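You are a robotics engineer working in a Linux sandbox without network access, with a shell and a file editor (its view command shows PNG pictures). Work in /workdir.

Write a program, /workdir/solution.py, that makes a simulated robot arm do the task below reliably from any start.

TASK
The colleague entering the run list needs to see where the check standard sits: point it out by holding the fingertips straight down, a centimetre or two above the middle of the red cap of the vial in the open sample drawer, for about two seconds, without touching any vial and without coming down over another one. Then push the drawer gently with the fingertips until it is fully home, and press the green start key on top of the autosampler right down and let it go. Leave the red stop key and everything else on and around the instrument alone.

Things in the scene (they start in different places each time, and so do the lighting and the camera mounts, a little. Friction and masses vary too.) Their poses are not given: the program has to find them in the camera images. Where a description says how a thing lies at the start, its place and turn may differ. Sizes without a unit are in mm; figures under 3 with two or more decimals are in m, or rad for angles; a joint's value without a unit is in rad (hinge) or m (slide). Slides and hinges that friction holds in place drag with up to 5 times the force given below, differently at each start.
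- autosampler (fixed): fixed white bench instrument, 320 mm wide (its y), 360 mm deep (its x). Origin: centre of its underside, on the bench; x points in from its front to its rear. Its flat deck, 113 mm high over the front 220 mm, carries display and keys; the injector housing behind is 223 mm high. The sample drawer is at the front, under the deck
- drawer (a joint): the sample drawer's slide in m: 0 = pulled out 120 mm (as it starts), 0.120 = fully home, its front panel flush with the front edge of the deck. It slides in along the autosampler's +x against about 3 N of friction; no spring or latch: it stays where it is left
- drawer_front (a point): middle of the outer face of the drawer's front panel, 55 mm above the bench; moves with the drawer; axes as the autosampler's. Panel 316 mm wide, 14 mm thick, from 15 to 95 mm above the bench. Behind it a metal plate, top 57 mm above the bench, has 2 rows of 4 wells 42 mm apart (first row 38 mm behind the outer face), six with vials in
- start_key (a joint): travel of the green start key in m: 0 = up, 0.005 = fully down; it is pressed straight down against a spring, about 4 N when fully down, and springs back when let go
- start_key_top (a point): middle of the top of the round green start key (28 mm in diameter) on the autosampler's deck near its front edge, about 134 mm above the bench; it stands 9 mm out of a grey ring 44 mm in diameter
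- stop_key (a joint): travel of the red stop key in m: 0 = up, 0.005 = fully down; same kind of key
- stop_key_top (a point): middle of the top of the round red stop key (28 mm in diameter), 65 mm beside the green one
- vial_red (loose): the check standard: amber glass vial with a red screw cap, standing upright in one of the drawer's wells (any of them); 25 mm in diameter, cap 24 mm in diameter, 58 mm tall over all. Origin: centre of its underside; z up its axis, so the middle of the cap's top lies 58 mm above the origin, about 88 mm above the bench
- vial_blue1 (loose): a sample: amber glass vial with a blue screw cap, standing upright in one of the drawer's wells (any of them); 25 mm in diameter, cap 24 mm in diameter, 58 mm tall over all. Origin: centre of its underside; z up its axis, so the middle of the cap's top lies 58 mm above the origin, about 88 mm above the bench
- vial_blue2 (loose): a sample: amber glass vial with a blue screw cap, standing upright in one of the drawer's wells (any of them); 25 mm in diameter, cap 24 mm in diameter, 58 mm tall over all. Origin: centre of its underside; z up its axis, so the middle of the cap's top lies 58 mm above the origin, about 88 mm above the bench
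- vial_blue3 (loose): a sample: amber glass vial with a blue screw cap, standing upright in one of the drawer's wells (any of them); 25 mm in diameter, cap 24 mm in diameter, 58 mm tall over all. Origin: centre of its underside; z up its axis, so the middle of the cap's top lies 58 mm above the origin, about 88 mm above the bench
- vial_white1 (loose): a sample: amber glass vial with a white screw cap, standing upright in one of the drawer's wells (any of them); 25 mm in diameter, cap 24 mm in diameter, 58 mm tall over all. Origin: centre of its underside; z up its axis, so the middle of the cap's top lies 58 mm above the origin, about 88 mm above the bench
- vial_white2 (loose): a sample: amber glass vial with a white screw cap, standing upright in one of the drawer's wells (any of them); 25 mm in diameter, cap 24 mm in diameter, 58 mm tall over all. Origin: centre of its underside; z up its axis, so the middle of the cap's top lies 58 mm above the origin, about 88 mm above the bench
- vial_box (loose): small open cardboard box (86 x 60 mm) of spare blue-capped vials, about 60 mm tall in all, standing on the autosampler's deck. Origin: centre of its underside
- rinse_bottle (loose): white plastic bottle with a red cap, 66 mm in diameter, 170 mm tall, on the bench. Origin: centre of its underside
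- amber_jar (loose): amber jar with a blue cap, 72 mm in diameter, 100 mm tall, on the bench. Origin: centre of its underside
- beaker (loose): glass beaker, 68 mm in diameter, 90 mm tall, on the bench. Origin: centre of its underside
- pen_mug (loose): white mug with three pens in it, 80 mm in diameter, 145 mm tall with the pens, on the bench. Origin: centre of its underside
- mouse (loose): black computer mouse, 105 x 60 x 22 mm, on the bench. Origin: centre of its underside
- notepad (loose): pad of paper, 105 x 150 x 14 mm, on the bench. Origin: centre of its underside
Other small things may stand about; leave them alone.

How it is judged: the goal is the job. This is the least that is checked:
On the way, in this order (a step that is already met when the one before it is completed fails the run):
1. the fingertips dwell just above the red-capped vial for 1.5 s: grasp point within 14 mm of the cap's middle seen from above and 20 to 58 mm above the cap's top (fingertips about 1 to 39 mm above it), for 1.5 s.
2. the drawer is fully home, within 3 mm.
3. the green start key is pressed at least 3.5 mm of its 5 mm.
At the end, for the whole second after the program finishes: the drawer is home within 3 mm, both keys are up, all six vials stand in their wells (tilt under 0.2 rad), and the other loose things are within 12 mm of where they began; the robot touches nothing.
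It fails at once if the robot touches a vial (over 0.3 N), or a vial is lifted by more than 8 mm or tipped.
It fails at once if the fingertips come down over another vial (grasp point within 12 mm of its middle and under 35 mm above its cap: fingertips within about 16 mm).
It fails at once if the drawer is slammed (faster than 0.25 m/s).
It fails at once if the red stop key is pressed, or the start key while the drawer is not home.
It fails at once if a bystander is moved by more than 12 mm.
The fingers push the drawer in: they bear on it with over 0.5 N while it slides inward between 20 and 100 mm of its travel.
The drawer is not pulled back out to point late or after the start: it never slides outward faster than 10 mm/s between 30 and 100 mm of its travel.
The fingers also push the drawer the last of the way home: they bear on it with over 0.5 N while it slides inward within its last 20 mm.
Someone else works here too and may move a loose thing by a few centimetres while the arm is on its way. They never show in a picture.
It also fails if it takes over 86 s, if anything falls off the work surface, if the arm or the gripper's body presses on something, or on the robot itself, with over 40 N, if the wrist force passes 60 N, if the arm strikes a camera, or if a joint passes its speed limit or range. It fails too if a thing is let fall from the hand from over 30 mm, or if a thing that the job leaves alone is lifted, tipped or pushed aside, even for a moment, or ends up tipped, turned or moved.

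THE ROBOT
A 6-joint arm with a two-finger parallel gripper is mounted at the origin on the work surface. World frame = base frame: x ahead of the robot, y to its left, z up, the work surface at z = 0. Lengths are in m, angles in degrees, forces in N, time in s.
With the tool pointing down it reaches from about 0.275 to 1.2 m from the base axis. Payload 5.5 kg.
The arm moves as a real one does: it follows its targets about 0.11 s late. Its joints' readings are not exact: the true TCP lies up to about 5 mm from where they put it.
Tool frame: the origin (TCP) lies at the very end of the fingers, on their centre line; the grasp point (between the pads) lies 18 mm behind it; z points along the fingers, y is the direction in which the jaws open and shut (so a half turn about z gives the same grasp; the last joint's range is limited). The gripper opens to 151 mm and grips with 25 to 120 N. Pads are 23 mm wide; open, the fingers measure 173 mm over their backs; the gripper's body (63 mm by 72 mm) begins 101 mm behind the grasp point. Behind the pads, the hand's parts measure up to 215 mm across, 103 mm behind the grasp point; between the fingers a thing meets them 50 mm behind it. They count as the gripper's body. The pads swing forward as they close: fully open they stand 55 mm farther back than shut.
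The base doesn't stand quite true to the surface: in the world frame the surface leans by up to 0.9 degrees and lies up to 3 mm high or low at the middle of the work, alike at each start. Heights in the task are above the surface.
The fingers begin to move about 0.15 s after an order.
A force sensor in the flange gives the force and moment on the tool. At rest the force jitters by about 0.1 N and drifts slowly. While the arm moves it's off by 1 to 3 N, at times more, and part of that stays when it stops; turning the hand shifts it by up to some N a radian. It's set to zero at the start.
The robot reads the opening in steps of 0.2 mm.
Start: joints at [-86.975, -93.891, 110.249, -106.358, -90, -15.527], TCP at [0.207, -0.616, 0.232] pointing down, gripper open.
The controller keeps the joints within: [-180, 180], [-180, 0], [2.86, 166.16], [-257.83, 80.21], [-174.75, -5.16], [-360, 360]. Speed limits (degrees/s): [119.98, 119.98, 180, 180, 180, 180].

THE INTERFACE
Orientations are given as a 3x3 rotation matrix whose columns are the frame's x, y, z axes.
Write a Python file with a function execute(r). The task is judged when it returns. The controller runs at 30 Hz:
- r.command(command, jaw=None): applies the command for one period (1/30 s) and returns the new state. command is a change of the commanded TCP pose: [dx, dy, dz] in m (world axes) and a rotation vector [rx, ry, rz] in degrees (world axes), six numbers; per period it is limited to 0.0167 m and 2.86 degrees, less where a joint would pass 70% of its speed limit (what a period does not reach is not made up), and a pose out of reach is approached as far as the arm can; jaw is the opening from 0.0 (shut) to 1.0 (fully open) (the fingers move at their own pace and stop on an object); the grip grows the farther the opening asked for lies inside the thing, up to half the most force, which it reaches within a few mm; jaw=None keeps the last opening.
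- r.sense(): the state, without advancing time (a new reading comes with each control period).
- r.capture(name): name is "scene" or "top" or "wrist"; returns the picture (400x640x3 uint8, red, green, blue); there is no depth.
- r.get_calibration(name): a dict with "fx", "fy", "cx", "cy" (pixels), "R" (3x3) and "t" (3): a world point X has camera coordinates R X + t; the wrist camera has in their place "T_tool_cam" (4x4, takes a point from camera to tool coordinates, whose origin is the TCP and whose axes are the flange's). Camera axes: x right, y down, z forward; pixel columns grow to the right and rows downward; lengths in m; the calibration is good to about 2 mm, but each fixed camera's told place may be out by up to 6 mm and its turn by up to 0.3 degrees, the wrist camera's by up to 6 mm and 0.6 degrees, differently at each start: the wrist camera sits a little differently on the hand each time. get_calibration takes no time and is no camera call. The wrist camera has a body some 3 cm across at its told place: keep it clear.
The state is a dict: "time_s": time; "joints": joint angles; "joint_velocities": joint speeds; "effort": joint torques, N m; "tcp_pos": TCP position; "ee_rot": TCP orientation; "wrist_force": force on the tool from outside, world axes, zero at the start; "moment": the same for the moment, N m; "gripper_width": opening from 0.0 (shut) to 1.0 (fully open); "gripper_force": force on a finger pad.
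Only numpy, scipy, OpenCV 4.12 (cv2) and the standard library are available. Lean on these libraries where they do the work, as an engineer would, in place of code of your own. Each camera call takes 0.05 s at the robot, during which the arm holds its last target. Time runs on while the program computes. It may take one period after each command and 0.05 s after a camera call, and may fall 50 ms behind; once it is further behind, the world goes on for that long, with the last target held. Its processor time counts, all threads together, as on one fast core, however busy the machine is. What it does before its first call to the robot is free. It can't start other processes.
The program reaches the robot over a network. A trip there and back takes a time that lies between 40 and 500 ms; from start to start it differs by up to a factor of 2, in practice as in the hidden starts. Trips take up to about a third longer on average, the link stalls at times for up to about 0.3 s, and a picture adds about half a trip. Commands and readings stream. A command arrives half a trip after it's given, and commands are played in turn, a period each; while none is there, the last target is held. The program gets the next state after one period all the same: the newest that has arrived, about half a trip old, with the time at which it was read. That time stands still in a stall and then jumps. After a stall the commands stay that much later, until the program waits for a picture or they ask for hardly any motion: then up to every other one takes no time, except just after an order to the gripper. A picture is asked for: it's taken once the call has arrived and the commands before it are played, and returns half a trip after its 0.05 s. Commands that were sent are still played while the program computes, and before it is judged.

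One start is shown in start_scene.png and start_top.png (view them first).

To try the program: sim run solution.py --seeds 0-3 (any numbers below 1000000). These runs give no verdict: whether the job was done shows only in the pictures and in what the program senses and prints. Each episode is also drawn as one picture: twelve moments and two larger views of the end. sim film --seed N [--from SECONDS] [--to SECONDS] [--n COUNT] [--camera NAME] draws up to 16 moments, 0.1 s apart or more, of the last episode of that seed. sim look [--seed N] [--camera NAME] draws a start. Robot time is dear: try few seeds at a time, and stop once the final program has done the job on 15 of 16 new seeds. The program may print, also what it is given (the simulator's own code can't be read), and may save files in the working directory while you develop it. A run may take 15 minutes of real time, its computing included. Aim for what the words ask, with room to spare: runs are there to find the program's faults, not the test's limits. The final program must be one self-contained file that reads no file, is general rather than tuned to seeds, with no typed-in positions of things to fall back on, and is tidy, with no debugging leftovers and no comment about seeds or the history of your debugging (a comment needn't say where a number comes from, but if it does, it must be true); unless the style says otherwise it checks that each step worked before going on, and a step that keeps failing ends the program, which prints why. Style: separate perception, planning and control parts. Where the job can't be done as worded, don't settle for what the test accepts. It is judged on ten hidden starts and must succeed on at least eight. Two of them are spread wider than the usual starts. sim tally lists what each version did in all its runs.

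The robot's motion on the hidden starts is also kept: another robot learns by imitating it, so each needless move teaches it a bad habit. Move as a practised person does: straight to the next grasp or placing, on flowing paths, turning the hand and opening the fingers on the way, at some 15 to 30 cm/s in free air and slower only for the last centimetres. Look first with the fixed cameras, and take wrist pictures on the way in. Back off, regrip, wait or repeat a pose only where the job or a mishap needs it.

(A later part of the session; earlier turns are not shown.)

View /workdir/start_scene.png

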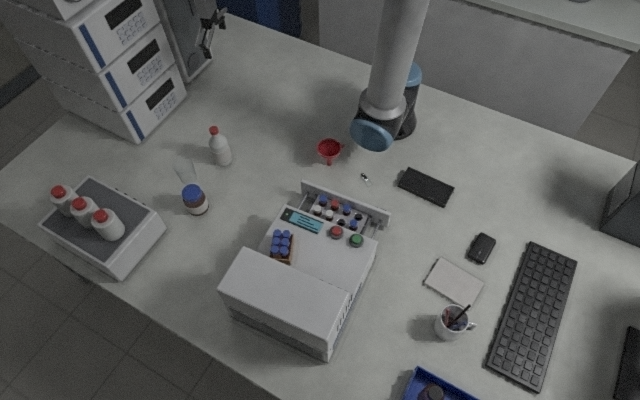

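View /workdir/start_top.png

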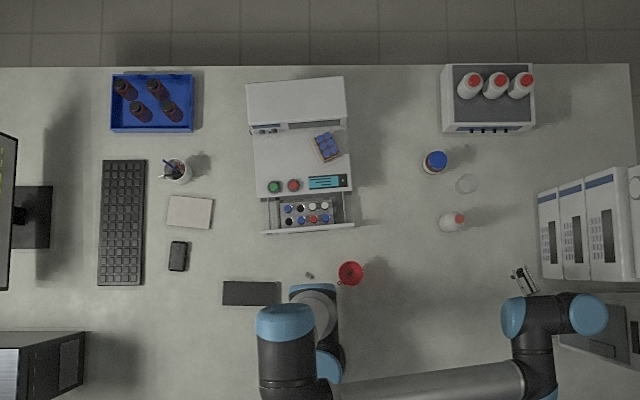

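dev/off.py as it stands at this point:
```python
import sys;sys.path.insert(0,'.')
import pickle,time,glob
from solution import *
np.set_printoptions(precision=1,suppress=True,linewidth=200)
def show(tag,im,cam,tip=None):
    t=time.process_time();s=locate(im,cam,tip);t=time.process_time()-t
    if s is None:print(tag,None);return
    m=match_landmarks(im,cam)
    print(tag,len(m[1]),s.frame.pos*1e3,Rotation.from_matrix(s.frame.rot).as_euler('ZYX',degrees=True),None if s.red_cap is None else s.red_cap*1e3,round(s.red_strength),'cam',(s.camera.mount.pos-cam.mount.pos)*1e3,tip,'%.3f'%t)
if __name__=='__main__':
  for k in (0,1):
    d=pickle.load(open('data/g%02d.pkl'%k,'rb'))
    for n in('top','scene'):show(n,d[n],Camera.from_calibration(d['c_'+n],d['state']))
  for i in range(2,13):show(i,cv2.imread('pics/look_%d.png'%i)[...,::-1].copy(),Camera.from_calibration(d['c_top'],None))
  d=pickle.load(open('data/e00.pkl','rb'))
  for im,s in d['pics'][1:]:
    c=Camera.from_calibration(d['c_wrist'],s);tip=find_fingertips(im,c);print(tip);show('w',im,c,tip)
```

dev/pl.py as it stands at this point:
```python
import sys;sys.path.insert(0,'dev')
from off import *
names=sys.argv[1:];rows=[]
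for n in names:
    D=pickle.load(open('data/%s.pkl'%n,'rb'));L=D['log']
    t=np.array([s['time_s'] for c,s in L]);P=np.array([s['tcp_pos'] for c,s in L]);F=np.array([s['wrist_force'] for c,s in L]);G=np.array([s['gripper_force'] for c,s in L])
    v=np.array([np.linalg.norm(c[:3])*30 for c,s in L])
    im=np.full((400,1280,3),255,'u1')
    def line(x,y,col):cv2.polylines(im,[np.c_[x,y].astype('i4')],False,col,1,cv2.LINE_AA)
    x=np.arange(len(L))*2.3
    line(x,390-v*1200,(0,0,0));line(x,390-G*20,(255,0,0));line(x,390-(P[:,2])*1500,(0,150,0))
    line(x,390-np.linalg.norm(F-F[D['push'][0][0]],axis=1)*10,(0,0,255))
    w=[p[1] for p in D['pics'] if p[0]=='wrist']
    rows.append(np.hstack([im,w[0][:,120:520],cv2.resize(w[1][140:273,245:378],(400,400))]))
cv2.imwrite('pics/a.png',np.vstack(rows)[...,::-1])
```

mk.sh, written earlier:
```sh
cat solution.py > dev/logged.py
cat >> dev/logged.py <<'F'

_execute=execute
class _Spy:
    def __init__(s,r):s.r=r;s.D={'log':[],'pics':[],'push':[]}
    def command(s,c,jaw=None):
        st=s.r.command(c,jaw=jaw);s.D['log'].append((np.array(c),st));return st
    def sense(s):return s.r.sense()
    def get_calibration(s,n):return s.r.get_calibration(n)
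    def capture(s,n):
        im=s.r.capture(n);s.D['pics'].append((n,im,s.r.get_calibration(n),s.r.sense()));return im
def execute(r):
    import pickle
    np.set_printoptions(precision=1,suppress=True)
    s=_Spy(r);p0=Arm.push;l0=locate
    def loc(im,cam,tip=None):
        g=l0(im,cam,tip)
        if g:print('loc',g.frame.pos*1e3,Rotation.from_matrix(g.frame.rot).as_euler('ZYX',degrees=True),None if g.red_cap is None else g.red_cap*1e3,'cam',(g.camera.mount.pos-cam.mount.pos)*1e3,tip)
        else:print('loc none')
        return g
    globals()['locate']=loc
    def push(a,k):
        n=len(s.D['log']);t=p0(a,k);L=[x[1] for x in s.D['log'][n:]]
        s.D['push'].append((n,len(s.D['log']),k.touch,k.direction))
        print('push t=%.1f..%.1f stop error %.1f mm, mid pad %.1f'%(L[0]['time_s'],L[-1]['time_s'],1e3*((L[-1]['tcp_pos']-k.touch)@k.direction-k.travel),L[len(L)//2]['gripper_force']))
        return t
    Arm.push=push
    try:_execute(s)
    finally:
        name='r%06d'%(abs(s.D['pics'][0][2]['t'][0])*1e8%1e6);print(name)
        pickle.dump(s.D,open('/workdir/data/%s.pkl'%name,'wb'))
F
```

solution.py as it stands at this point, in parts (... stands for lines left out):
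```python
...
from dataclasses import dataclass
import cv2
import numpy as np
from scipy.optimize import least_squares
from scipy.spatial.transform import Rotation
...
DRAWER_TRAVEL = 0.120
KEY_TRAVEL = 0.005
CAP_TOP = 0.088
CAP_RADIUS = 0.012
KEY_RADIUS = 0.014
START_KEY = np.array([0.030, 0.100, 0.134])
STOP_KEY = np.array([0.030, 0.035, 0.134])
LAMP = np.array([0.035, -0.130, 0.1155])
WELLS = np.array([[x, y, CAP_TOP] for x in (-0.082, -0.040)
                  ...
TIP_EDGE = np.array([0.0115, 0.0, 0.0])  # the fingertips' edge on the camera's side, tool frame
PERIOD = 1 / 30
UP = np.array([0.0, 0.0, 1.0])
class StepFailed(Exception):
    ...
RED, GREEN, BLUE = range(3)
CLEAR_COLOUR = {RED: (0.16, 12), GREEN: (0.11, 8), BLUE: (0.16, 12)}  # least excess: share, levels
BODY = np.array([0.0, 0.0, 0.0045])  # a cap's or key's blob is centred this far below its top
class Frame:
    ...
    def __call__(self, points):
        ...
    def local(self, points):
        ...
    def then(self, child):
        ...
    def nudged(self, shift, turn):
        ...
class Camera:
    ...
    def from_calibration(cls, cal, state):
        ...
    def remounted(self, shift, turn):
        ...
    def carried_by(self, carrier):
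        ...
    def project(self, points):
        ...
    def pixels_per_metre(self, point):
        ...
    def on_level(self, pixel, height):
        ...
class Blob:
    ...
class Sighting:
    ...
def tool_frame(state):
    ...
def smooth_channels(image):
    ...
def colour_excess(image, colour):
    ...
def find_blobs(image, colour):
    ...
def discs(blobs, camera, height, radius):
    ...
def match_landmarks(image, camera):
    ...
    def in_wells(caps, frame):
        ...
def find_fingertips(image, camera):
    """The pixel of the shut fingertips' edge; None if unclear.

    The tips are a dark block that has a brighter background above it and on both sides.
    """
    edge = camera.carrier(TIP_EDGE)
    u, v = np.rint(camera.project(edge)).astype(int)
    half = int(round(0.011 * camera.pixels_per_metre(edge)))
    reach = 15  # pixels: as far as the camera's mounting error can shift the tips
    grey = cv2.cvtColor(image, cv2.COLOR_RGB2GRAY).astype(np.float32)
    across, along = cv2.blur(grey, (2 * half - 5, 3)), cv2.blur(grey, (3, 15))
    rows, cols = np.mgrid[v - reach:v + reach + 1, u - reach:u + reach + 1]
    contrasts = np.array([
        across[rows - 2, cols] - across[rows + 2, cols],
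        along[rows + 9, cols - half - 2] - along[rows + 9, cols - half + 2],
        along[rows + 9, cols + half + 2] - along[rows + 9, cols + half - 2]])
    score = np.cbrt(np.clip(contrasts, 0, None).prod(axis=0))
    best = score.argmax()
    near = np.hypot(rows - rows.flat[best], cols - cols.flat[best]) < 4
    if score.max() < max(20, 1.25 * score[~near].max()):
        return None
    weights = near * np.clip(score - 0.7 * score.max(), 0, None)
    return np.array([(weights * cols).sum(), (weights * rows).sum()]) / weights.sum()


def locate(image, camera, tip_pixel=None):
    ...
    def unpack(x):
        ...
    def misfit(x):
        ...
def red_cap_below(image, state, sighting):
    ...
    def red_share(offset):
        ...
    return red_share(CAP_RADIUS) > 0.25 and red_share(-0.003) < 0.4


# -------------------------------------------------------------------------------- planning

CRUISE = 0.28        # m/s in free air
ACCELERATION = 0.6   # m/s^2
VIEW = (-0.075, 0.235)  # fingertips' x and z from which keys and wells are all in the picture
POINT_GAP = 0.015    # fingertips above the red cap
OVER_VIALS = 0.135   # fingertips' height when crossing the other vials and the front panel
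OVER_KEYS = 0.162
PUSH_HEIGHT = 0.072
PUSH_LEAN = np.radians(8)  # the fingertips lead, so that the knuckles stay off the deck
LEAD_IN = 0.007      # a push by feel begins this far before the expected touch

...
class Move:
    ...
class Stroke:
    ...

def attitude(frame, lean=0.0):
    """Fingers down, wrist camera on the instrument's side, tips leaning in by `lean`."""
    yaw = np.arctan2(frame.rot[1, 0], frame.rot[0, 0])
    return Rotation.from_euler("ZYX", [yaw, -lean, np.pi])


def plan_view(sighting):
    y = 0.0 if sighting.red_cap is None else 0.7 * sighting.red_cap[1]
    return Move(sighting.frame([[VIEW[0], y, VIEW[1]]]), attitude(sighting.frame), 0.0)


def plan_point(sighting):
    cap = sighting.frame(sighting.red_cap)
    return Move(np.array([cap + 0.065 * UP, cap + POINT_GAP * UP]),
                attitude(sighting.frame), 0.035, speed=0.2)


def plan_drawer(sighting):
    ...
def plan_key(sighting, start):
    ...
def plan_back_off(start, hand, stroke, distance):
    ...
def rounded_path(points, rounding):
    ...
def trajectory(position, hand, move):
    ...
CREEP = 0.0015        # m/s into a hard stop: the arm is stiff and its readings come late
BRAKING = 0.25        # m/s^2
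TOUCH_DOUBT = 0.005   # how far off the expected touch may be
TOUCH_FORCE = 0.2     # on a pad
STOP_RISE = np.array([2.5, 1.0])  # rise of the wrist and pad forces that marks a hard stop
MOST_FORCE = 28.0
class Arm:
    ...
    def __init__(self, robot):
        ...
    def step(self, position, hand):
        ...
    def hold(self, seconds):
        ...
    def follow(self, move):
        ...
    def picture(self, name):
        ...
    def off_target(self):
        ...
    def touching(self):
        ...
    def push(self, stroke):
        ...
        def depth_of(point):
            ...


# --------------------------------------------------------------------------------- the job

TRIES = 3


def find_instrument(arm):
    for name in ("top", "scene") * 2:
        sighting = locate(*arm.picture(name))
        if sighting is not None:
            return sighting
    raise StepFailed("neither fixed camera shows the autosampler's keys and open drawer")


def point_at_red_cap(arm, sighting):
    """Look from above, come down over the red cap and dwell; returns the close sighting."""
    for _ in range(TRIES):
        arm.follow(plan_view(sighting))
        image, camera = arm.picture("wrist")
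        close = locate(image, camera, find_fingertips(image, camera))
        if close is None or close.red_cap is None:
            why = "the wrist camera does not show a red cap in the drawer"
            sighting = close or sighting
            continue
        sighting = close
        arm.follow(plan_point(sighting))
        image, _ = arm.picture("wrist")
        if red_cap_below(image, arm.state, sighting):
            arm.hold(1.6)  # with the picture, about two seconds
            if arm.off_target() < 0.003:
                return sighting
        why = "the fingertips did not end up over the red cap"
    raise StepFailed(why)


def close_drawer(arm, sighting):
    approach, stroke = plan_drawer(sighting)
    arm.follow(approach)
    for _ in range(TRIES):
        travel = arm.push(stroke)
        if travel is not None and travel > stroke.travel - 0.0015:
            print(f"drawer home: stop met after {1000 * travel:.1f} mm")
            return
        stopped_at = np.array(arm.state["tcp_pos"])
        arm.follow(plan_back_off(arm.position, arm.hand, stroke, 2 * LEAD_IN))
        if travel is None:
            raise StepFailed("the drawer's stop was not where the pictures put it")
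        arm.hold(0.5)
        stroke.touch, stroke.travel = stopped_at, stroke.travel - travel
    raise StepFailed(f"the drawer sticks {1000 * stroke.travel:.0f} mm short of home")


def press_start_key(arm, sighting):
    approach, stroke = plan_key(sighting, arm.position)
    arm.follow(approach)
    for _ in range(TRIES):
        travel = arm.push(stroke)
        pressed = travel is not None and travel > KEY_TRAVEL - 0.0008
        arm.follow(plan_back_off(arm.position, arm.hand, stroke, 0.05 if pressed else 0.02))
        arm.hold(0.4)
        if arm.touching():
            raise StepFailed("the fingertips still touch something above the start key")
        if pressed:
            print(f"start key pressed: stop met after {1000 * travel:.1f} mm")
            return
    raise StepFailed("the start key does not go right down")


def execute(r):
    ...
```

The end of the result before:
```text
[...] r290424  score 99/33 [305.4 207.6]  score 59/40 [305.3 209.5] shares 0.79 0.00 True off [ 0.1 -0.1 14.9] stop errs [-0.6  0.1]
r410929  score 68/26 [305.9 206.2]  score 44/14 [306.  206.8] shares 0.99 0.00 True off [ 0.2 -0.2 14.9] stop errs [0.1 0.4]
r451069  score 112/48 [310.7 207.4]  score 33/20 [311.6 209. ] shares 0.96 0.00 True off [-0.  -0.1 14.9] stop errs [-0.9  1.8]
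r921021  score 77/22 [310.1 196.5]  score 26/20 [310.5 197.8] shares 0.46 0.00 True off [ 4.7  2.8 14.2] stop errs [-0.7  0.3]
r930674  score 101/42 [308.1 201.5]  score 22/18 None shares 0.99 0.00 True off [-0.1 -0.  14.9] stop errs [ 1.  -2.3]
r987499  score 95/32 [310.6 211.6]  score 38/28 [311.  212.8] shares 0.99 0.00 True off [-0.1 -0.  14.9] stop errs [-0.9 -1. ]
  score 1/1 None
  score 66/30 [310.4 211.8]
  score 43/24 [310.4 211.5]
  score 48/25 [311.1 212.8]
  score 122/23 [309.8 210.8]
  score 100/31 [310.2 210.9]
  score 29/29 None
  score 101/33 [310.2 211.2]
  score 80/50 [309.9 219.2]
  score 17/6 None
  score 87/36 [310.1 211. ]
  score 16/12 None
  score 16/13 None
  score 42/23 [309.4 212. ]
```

```bash
cd /workdir; python3 - <<'E'
s=open('solution.py').read()
def rep(a,b):
    global s
    assert s.count(a)==1,a
    s=s.replace(a,b)
rep("max(20, 1.25","max(38, 1.25")
rep('''def find_instrument(arm):''','''def report_stop(name, arm, stroke, travel):
    error = (arm.state["tcp_pos"] - stroke.touch) @ stroke.direction - stroke.travel
    print(f"{name}: stop met after {1000 * travel:.1f} mm, "
          f"{1000 * error:+.1f} mm from where it was expected")


def find_instrument(arm):''')
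rep('''print(f"drawer home: stop met after {1000 * travel:.1f} mm")''','''report_stop("drawer home", arm, stroke, travel)''')
rep('''            print(f"start key pressed: stop met after {1000 * travel:.1f} mm")
''','')
rep('''        arm.follow(plan_back_off(arm.position, arm.hand, stroke, 0.05''','''        if pressed:
            report_stop("start key down", arm, stroke, travel)
        arm.follow(plan_back_off(arm.position, arm.hand, stroke, 0.05''')
rep('''        if red_cap_below(image, arm.state, sighting):
            arm.hold(1.6)  # with the picture, about two seconds
            if arm.off_target() < 0.003:
''','''        if red_cap_below(image, arm.state, sighting):
            arm.hold(1.6)  # with the picture, about two seconds
            if arm.off_target() < 0.003:
                print("red cap pointed out")
''')
open('solution.py','w').write(s)
E
(sim run solution.py --seeds 102; sim run solution.py --seeds 113; sim run solution.py --seeds 200-207) | grep -v 'drawn\|printed'
```

```text
seed 102: ran (16.87 s)
  peaks (forces smoothed over 0.04 s; joint_speed as a share of its limit): {'wrist_N': 24.59, 'joint_speed': 0.34}
    red cap pointed out
    drawer home: stop met after 120.8 mm, +0.5 mm from where it was expected
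    start key down: stop met after 5.1 mm, -3.0 mm from where it was expected
1 run
seed 113: ran (17.32 s)
  peaks (forces smoothed over 0.04 s; joint_speed as a share of its limit): {'wrist_N': 22.86, 'joint_speed': 0.29}
    red cap pointed out
    drawer home: stop met after 121.1 mm, -0.5 mm from where it was expected
    start key down: stop met after 5.4 mm, +0.2 mm from where it was expected
1 run
seed 200: ran (16.8 s)
  peaks (forces smoothed over 0.04 s; joint_speed as a share of its limit): {'wrist_N': 22.09, 'joint_speed': 0.31}
    red cap pointed out
    drawer home: stop met after 120.7 mm, +0.2 mm from where it was expected
    start key down: stop met after 5.2 mm, -1.2 mm from where it was expected
seed 201: ran (17.5 s)
  peaks (forces smoothed over 0.04 s; joint_speed as a share of its limit): {'wrist_N': 22.57, 'joint_speed': 0.29}
    red cap pointed out
    drawer home: stop met after 121.0 mm, -0.1 mm from where it was expected
    start key down: stop met after 5.3 mm, -1.6 mm from where it was expected
seed 202: ran (16.42 s)
  peaks (forces smoothed over 0.04 s; joint_speed as a share of its limit): {'wrist_N': 14.67, 'joint_speed': 0.28}
    red cap pointed out
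    drawer home: stop met after 121.5 mm, +0.4 mm from where it was expected
    start key down: stop met after 5.2 mm, -1.8 mm from where it was expected
seed 203: ran (16.97 s)
  peaks (forces smoothed over 0.04 s; joint_speed as a share of its limit): {'wrist_N': 14.66, 'joint_speed': 0.33}
    red cap pointed out
    drawer home: stop met after 121.2 mm, +0.4 mm from where it was expected
    start key down: stop met after 5.2 mm, -3.0 mm from where it was expected
seed 204: ran (17.58 s)
  peaks (forces smoothed over 0.04 s; joint_speed as a share of its limit): {'wrist_N': 19.17, 'joint_speed': 0.32}
    red cap pointed out
    drawer home: stop met after 121.0 mm, +0.4 mm from where it was expected
    start key down: stop met after 5.3 mm, -0.8 mm from where it was expected
seed 205: ran (17.22 s)
  peaks (forces smoothed over 0.04 s; joint_speed as a share of its limit): {'wrist_N': 16.35, 'joint_speed': 0.32}
    red cap pointed out
    drawer home: stop met after 120.8 mm, -1.3 mm from where it was expected
    start key down: stop met after 5.3 mm, +0.8 mm from where it was expected
seed 206: ran (17.41 s)
  peaks (forces smoothed over 0.04 s; joint_speed as a share of its limit): {'wrist_N': 25.81, 'joint_speed': 0.28}
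    red cap pointed out
    drawer home: stop met after 121.0 mm, +0.2 mm from where it was expected
    start key down: stop met after 5.3 mm, -0.5 mm from where it was expected
seed 207: ran (6.49 s)
  peaks (forces smoothed over 0.04 s; joint_speed as a share of its limit): {'wrist_N': 1.14, 'joint_speed': 0.34}
    stopped: the wrist camera does not show a red cap in the drawer
8 run
```

```bash
cd /workdir; sh dev/mk.sh; sim run dev/logged.py --seeds 207 | tee /tmp/o; n=$(grep -o 'r[0-9]\{6\}' /tmp/o); python3 - $n <<'E'
import sys;sys.path.insert(0,'dev')
from off import *
D=pickle.load(open('data/%s.pkl'%sys.argv[1],'rb'));n,im,cal,st=D['pics'][1];c=Camera.from_calibration(cal,st)
for col in range(3):
    for b in find_blobs(im,col):print(col,b,b.area/np.pi/(.013*c.pixels_per_metre(c.on_level(b.pixel,.1)))**2)
print(match_landmarks(im,c))
cv2.imwrite('pics/a.png',cv2.resize(im,None,fx=2,fy=2)[...,::-1])
E
```

View /workdir/pics/a.png

```text
seed 207: ran (6.49 s)
  peaks (forces smoothed over 0.04 s; joint_speed as a share of its limit): {'wrist_N': 1.14, 'joint_speed': 0.34}
  printed:
    loc [532.5  26.4   0.3] [-17.2   0.   -0. ] [-40.1 -63.2  88. ] cam [ 0.   0.  -0.3] None
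    loc none
    loc none
    loc none
    stopped: the wrist camera does not show a red cap in the drawer
    r865441
seed 207 drawn, picture: /workdir/pics/film_41_207.png
1 run
0 Blob(pixel=array([210.2,  96.4]), area=21, strength=13.23527717590332) 0.03160684665760376
0 Blob(pixel=array([330.3, 108.4]), area=511, strength=95.24903869628906) 0.7859696875982126
0 Blob(pixel=array([252.7, 137.3]), area=19, strength=12.809947967529297) 0.030838072349662436
1 Blob(pixel=array([418.2,  18.3]), area=76, strength=55.1690788269043) 0.09973764248817082
2 Blob(pixel=array([195.7, 106.6]), area=558, strength=50.60608673095703) 0.8557049622498795
2 Blob(pixel=array([243.4, 151.5]), area=480, strength=54.83884048461914) 0.8003356685702827
2 Blob(pixel=array([329.5, 152.8]), area=465, strength=59.66555404663086) 0.7771168835603107
None
```

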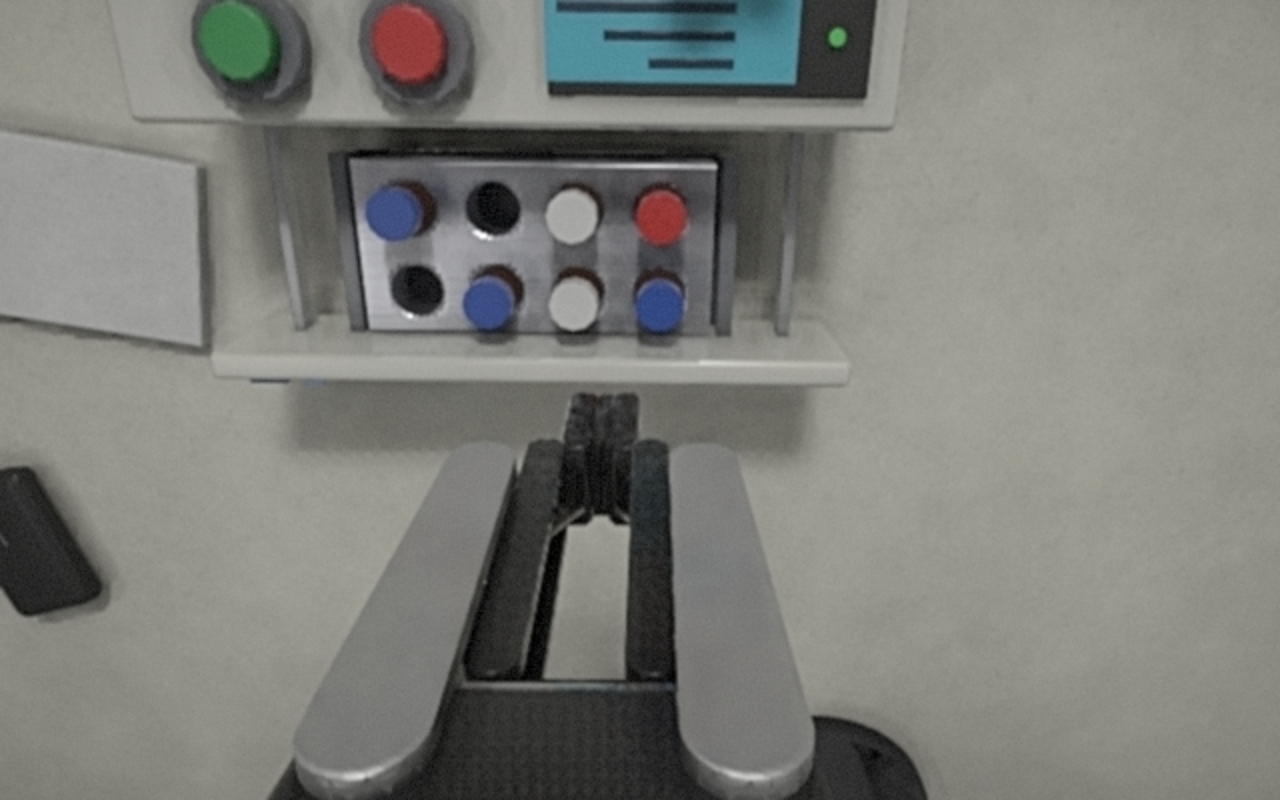

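```bash
cd /workdir; python3 - <<'E'
s=open('solution.py').read()
def rep(a,b):
    global s
    assert s.count(a)==1,a
    s=s.replace(a,b)
rep("VIEW = (-0.075, 0.235)  # fingertips' x and z from which keys and wells are all in the picture\n",
"VIEW = np.array([-0.062, 0.0, 0.260])  # from here the keys and wells are all in the picture\nWIDER_VIEW = np.array([0.012, 0.0, 0.05])  # added for each further try\n")
rep('''def plan_view(sighting):
    y = 0.0 if sighting.red_cap is None else 0.7 * sighting.red_cap[1]
    return Move(sighting.frame([[VIEW[0], y, VIEW[1]]]), attitude(sighting.frame), 0.0)
''','''def plan_view(sighting, attempt):
    y = 0.0 if sighting.red_cap is None else 0.7 * sighting.red_cap[1]
    view = VIEW + attempt * WIDER_VIEW + (0, y, 0)
    return Move(sighting.frame([view]), attitude(sighting.frame), 0.0)
''')
rep('''    for _ in range(TRIES):
        arm.follow(plan_view(sighting))''','''    for attempt in range(TRIES):
        arm.follow(plan_view(sighting, attempt))''')
rep("does not show a red cap in the drawer","does not show both keys and a red cap in the drawer")
rep("POINT_GAP = 0.015","POINT_GAP = 0.016")
rep("attitude(sighting.frame), 0.035, speed=0.2)","attitude(sighting.frame), 0.035, speed=0.22)")
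open('solution.py','w').write(s)
E
sh dev/mk.sh; sim run dev/logged.py --seeds 207 | tee /tmp/o; n=$(grep -o 'r[0-9]\{6\}' /tmp/o); python3 dev/pl.py $n;  sim run solution.py --seeds 300-307 | grep -v 'drawn\|printed'
```

View /workdir/pics/a.png

```text
seed 207: ran (18.15 s)
  peaks (forces smoothed over 0.04 s; joint_speed as a share of its limit): {'wrist_N': 17.36, 'joint_speed': 0.33}
  printed:
    loc [532.5  26.4   0.3] [-17.2   0.   -0. ] [-40.1 -63.2  88. ] cam [ 0.   0.  -0.3] None
    loc [540.1  21.3   2.9] [-17.9   0.2  -0.3] [-40. -63.  88.] cam [-5.7  2.9  1.2] [301.1 195.7]
    red cap pointed out
    push t=8.5..12.1 stop error -0.7 mm, mid pad 1.9
    drawer home: stop met after 121.2 mm, -0.7 mm from where it was expected
    push t=13.4..15.5 stop error -0.1 mm, mid pad 0.0
    start key down: stop met after 5.3 mm, -0.1 mm from where it was expected
    r865441
seed 207 drawn, picture: /workdir/pics/film_42_207.png
1 run
seed 300: ran (17.27 s)
  peaks (forces smoothed over 0.04 s; joint_speed as a share of its limit): {'wrist_N': 21.93, 'joint_speed': 0.31}
    red cap pointed out
    drawer home: stop met after 121.1 mm, -0.7 mm from where it was expected
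    start key down: stop met after 5.4 mm, -0.8 mm from where it was expected
seed 301: ran (16.62 s)
  peaks (forces smoothed over 0.04 s; joint_speed as a share of its limit): {'wrist_N': 13.81, 'joint_speed': 0.27}
    red cap pointed out
    drawer home: stop met after 122.0 mm, +0.1 mm from where it was expected
    start key down: stop met after 5.5 mm, -2.1 mm from where it was expected
seed 302: ran (17.77 s)
  peaks (forces smoothed over 0.04 s; joint_speed as a share of its limit): {'wrist_N': 18.29, 'joint_speed': 0.31}
    red cap pointed out
    drawer home: stop met after 121.5 mm, -0.6 mm from where it was expected
    start key down: stop met after 5.2 mm, -0.8 mm from where it was expected
seed 303: ran (17.35 s)
  peaks (forces smoothed over 0.04 s; joint_speed as a share of its limit): {'wrist_N': 16.84, 'joint_speed': 0.29}
    red cap pointed out
    drawer home: stop met after 121.1 mm, -1.5 mm from where it was expected
    start key down: stop met after 5.1 mm, +0.6 mm from where it was expected
seed 304: ran (18.85 s)
  peaks (forces smoothed over 0.04 s; joint_speed as a share of its limit): {'wrist_N': 14.73, 'joint_speed': 0.36}
    red cap pointed out
    drawer home: stop met after 121.0 mm, -0.6 mm from where it was expected
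    start key down: stop met after 5.3 mm, -0.7 mm from where it was expected
seed 305: ran (17.76 s)
  peaks (forces smoothed over 0.04 s; joint_speed as a share of its limit): {'wrist_N': 31.99, 'joint_speed': 0.28}
    red cap pointed out
    drawer home: stop met after 121.6 mm, +0.3 mm from where it was expected
    start key down: stop met after 5.4 mm, -2.5 mm from where it was expected
seed 306: ran (17.52 s)
  peaks (forces smoothed over 0.04 s; joint_speed as a share of its limit): {'wrist_N': 20.3, 'joint_speed': 0.25}
    red cap pointed out
    drawer home: stop met after 121.5 mm, -0.9 mm from where it was expected
    start key down: stop met after 5.4 mm, -2.0 mm from where it was expected
seed 307: ran (18.84 s)
  peaks (forces smoothed over 0.04 s; joint_speed as a share of its limit): {'wrist_N': 27.96, 'joint_speed': 0.32}
    red cap pointed out
    drawer home: stop met after 121.7 mm, -1.4 mm from where it was expected
    start key down: stop met after 5.2 mm, -0.6 mm from where it was expected
8 run
```

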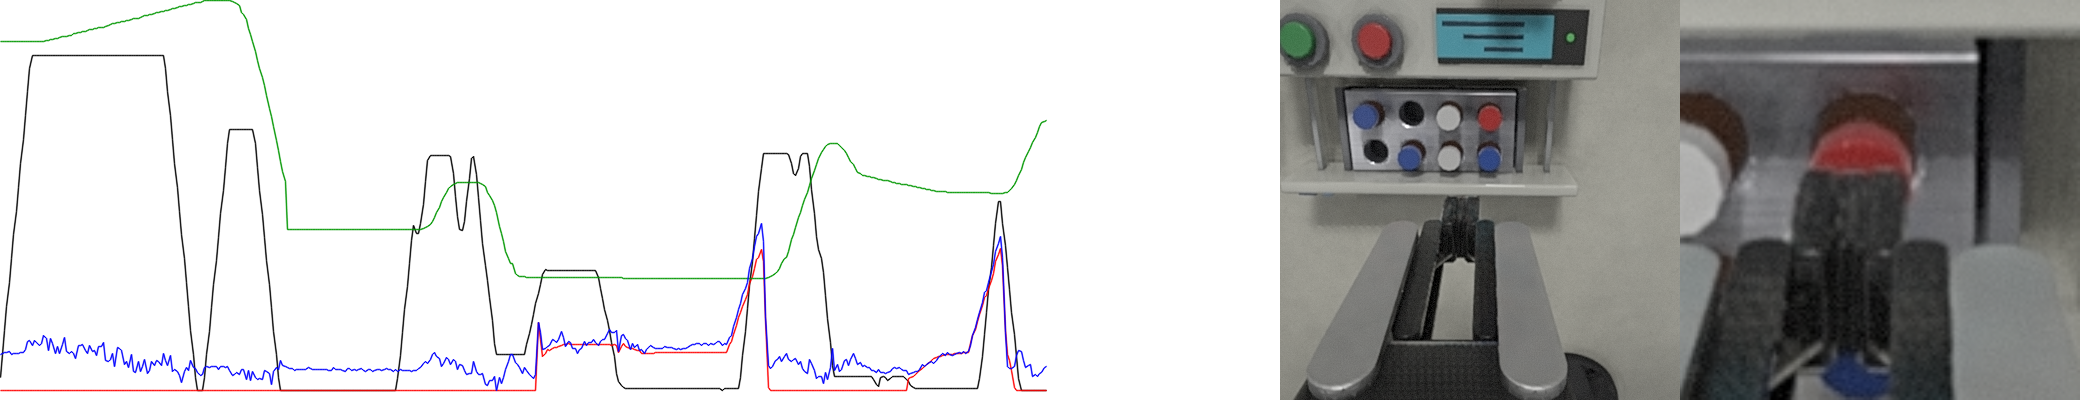

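```bash
cd /workdir; sim run solution.py --seeds 308-315 | grep -v 'drawn\|printed'; for s in $(seq 300 315); do p=$(sim film --seed $s --from 6.0 --to 6.5 --n 2 --camera wrist | awk '{print $NF}'); cp $p data/dw_$s.png; done; python3 - <<'E'
import cv2,glob,numpy as np
ends=[cv2.resize(cv2.imread(glob.glob('pics/film_*_%d.png'%s)[0])[675:],(640,240)) for s in range(300,316)]+[np.zeros((240,640,3),'u1')]*2
cv2.imwrite('pics/b.png',np.vstack([np.hstack(ends[i*3:i*3+3]) for i in range(6)]))
d=[cv2.resize(cv2.imread('data/dw_%d.png'%s)[180:290,230:340],None,fx=3,fy=3,interpolation=cv2.INTER_CUBIC) for s in range(300,316)]
cv2.imwrite('pics/a.png',np.vstack([np.hstack(d[i*4:i*4+4]) for i in range(4)]))
E
sim tally | tail -4; awk 'length>100' solution.py; grep -n -i 'seed\|open(' solution.py
```

View /workdir/pics/a.png

View /workdir/pics/b.png

```text
seed 308: ran (18.17 s)
  peaks (forces smoothed over 0.04 s; joint_speed as a share of its limit): {'wrist_N': 22.01, 'joint_speed': 0.29}
    red cap pointed out
    drawer home: stop met after 122.2 mm, -0.9 mm from where it was expected
    start key down: stop met after 5.4 mm, +0.1 mm from where it was expected
seed 309: ran (17.08 s)
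  peaks (forces smoothed over 0.04 s; joint_speed as a share of its limit): {'wrist_N': 18.92, 'joint_speed': 0.3}
    red cap pointed out
    drawer home: stop met after 121.1 mm, +0.5 mm from where it was expected
    start key down: stop met after 5.4 mm, -1.1 mm from where it was expected
seed 310: ran (17.92 s)
  peaks (forces smoothed over 0.04 s; joint_speed as a share of its limit): {'wrist_N': 26.01, 'joint_speed': 0.32}
    red cap pointed out
    drawer home: stop met after 121.4 mm, -1.2 mm from where it was expected
    start key down: stop met after 5.2 mm, -0.3 mm from where it was expected
seed 311: ran (17.78 s)
  peaks (forces smoothed over 0.04 s; joint_speed as a share of its limit): {'wrist_N': 28.01, 'joint_speed': 0.31}
    red cap pointed out
    drawer home: stop met after 121.7 mm, -1.2 mm from where it was expected
    start key down: stop met after 5.2 mm, -2.7 mm from where it was expected
seed 312: ran (18.76 s)
  peaks (forces smoothed over 0.04 s; joint_speed as a share of its limit): {'wrist_N': 29.11, 'joint_speed': 0.3}
    red cap pointed out
    drawer home: stop met after 121.2 mm, -1.4 mm from where it was expected
    start key down: stop met after 5.3 mm, +0.2 mm from where it was expected
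seed 313: ran (17.81 s)
  peaks (forces smoothed over 0.04 s; joint_speed as a share of its limit): {'wrist_N': 29.28, 'joint_speed': 0.29}
    red cap pointed out
    drawer home: stop met after 121.1 mm, -1.5 mm from where it was expected
    start key down: stop met after 5.2 mm, +1.3 mm from where it was expected
seed 314: ran (19.32 s)
  peaks (forces smoothed over 0.04 s; joint_speed as a share of its limit): {'wrist_N': 26.76, 'joint_speed': 0.31}
    red cap pointed out
    drawer home: stop met after 121.3 mm, -1.9 mm from where it was expected
    start key down: stop met after 5.2 mm, +2.3 mm from where it was expected
seed 315: ran (18.3 s)
  peaks (forces smoothed over 0.04 s; joint_speed as a share of its limit): {'wrist_N': 26.29, 'joint_speed': 0.34}
    red cap pointed out
    drawer home: stop met after 121.3 mm, +0.7 mm from where it was expected
    start key down: stop met after 5.2 mm, -0.5 mm from where it was expected
8 run
version 10, solution.py: 10 runs, on seeds 102,113,200-207; peak wrist force 26 N, highest fall 0 mm, largest shift of a thing to be left alone 0 mm
version 11, dev/logged.py: 1 runs, on seeds 207; peak wrist force 1 N, highest fall 0 mm, largest shift of a thing to be left alone 0 mm
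version 12, dev/logged.py: 1 runs, on seeds 207; peak wrist force 17 N, highest fall 0 mm, largest shift of a thing to be left alone 0 mm
version 13, solution.py as it stands: 16 runs, on seeds 300-315; peak wrist force 32 N, highest fall 0 mm, largest shift of a thing to be left alone 0 mm
```

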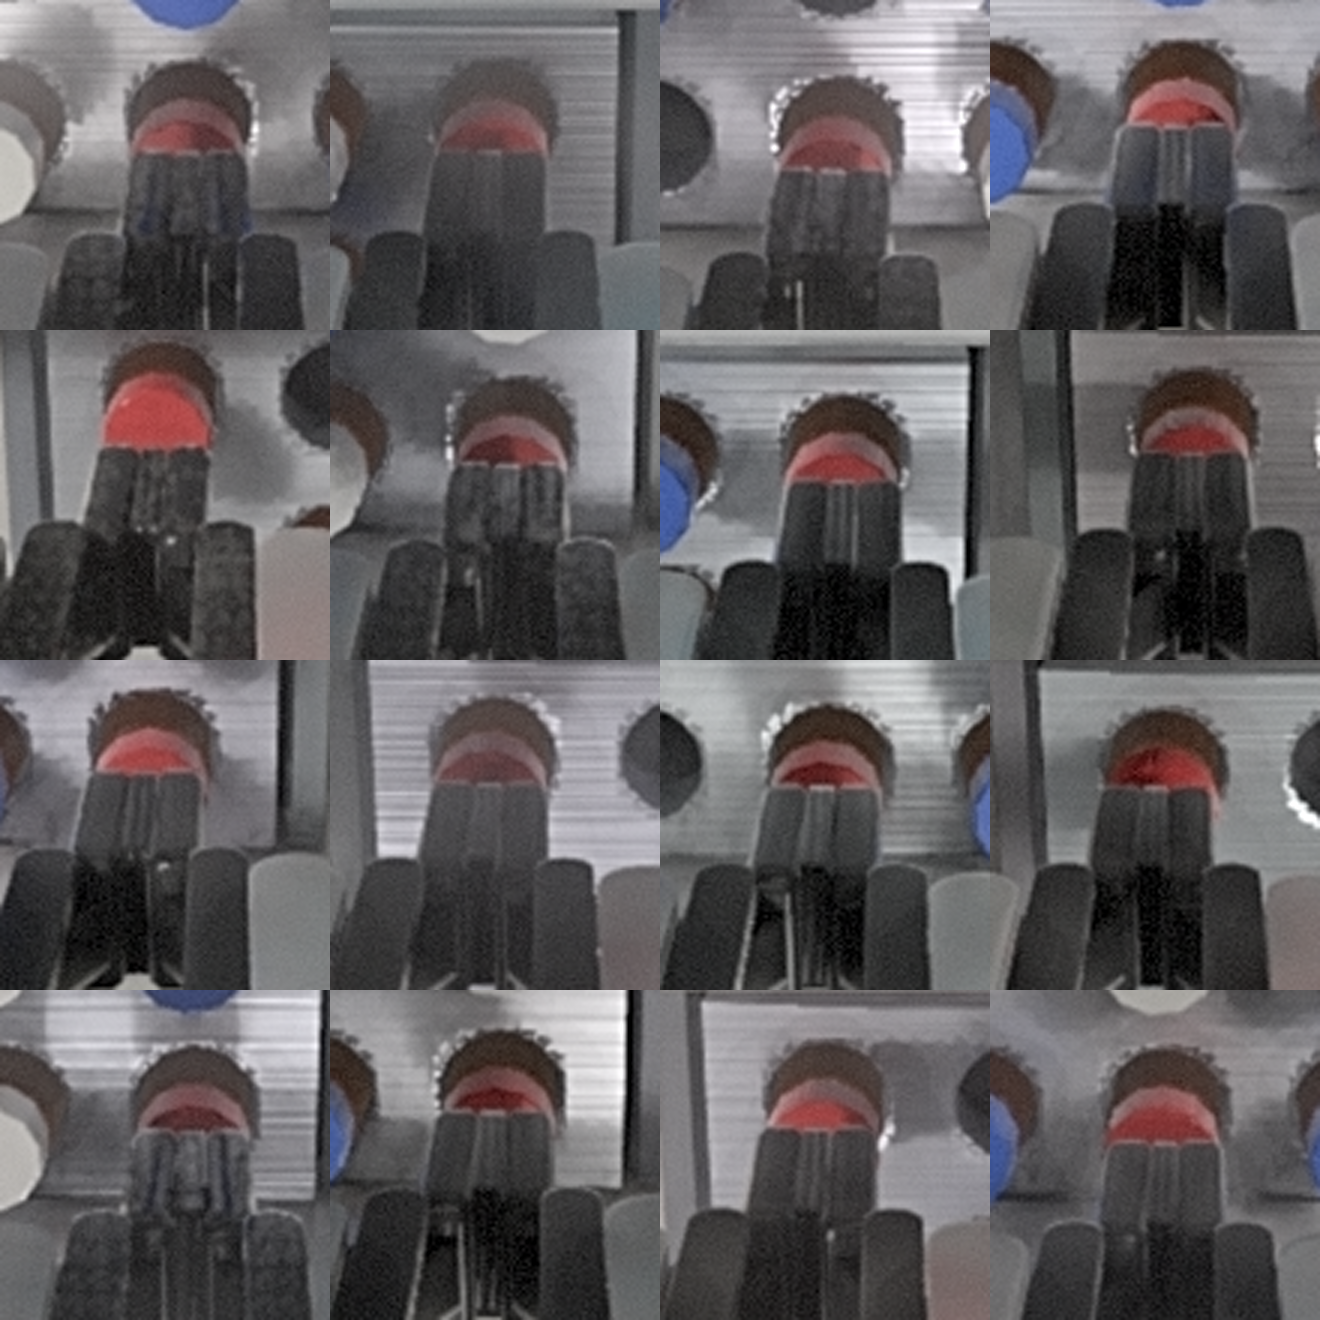

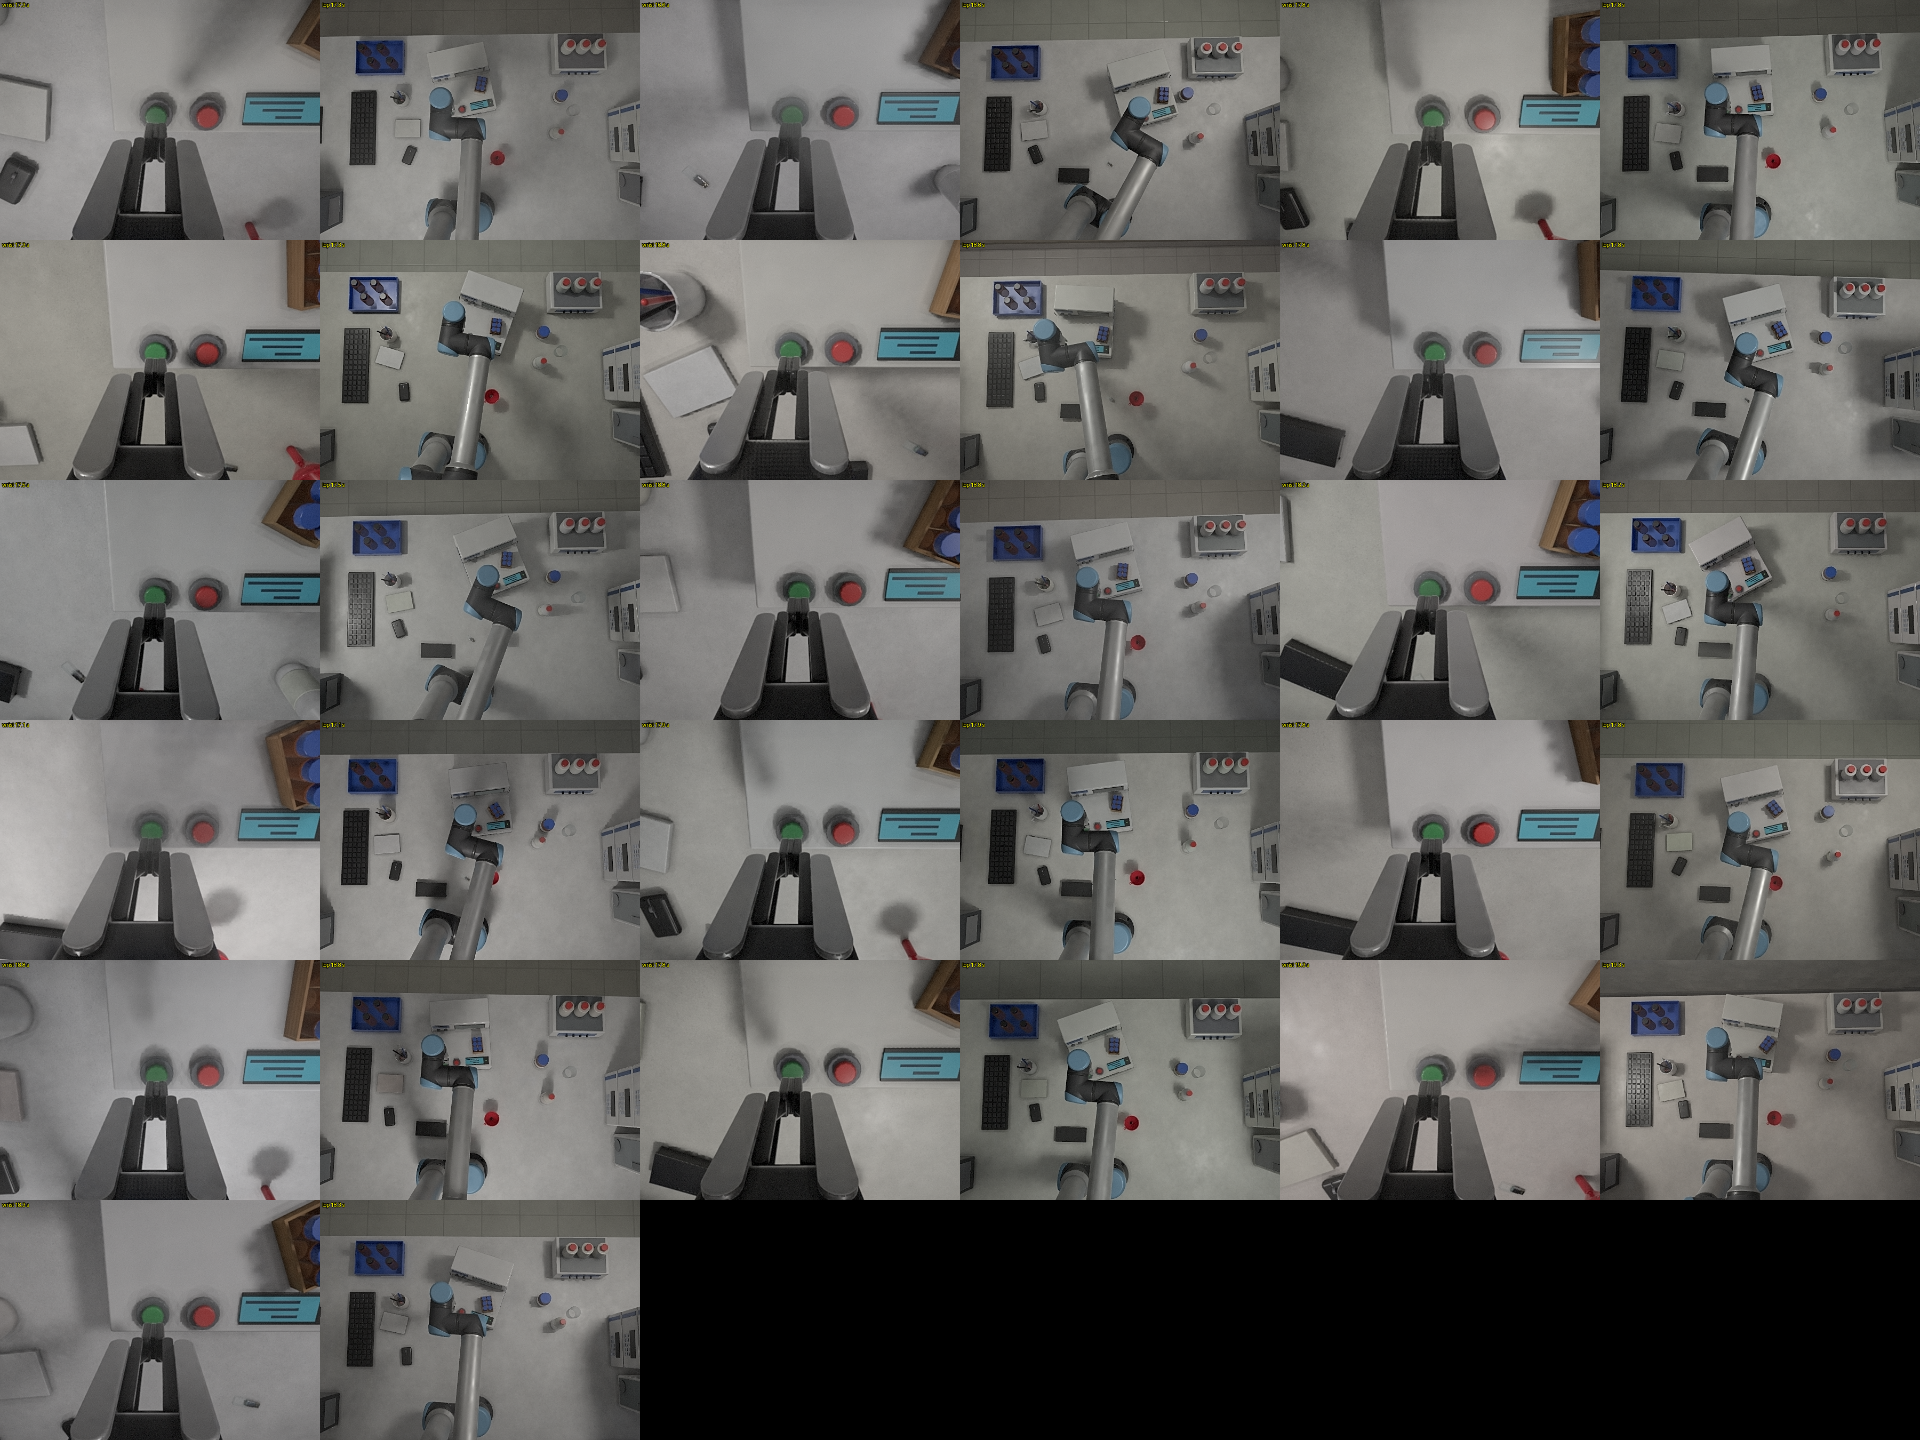

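```bash
cd /workdir; a=$(sim film --seed 304 --from 5.6 --to 8.6 --n 8 --camera wrist | awk '{print $NF}'); cp $a data/x1.png; b=$(sim film --seed 314 --from 3.5 --to 19 --n 16 --camera wrist | awk '{print $NF}'); python3 -c "
import cv2,numpy as np
cv2.imwrite('pics/a.png',np.vstack([cv2.imread('data/x1.png'),cv2.imread('$b')]))"
```

View /workdir/pics/a.png

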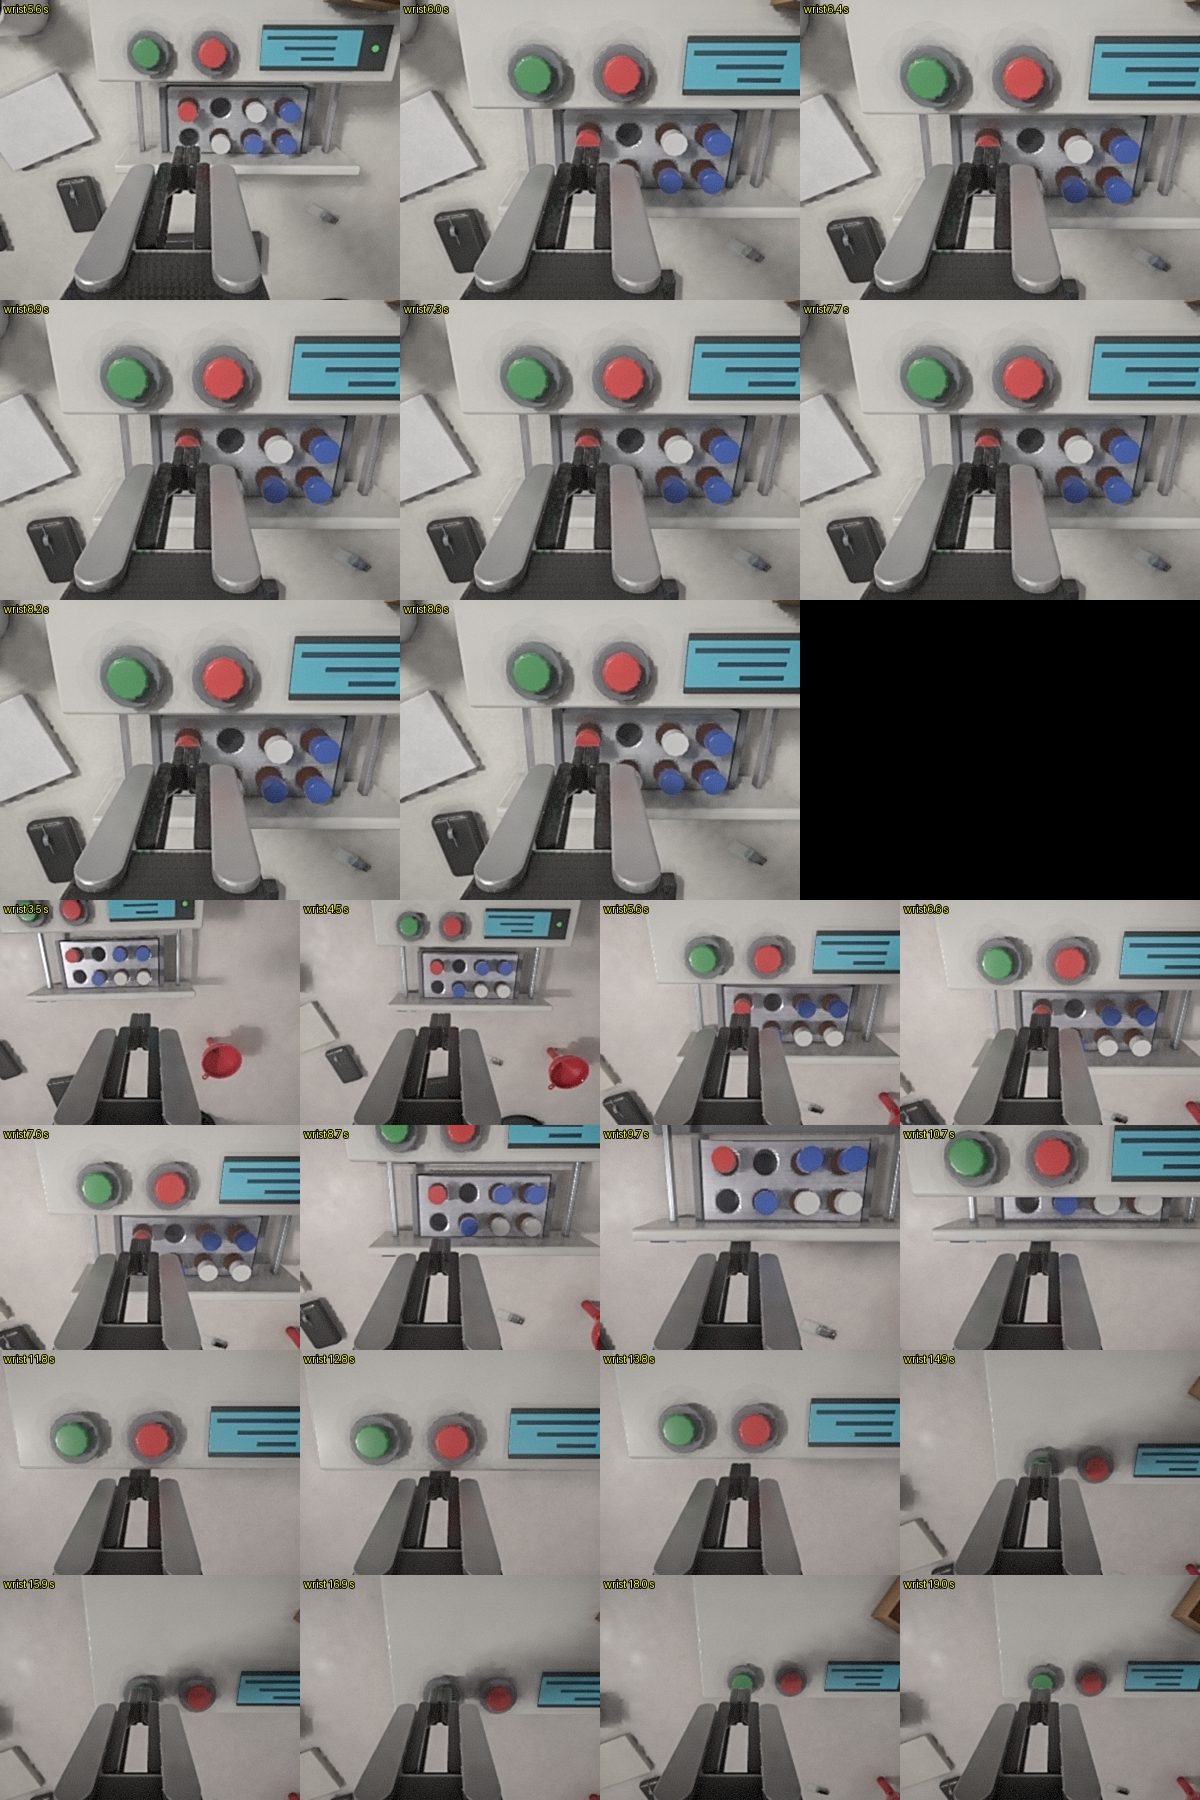

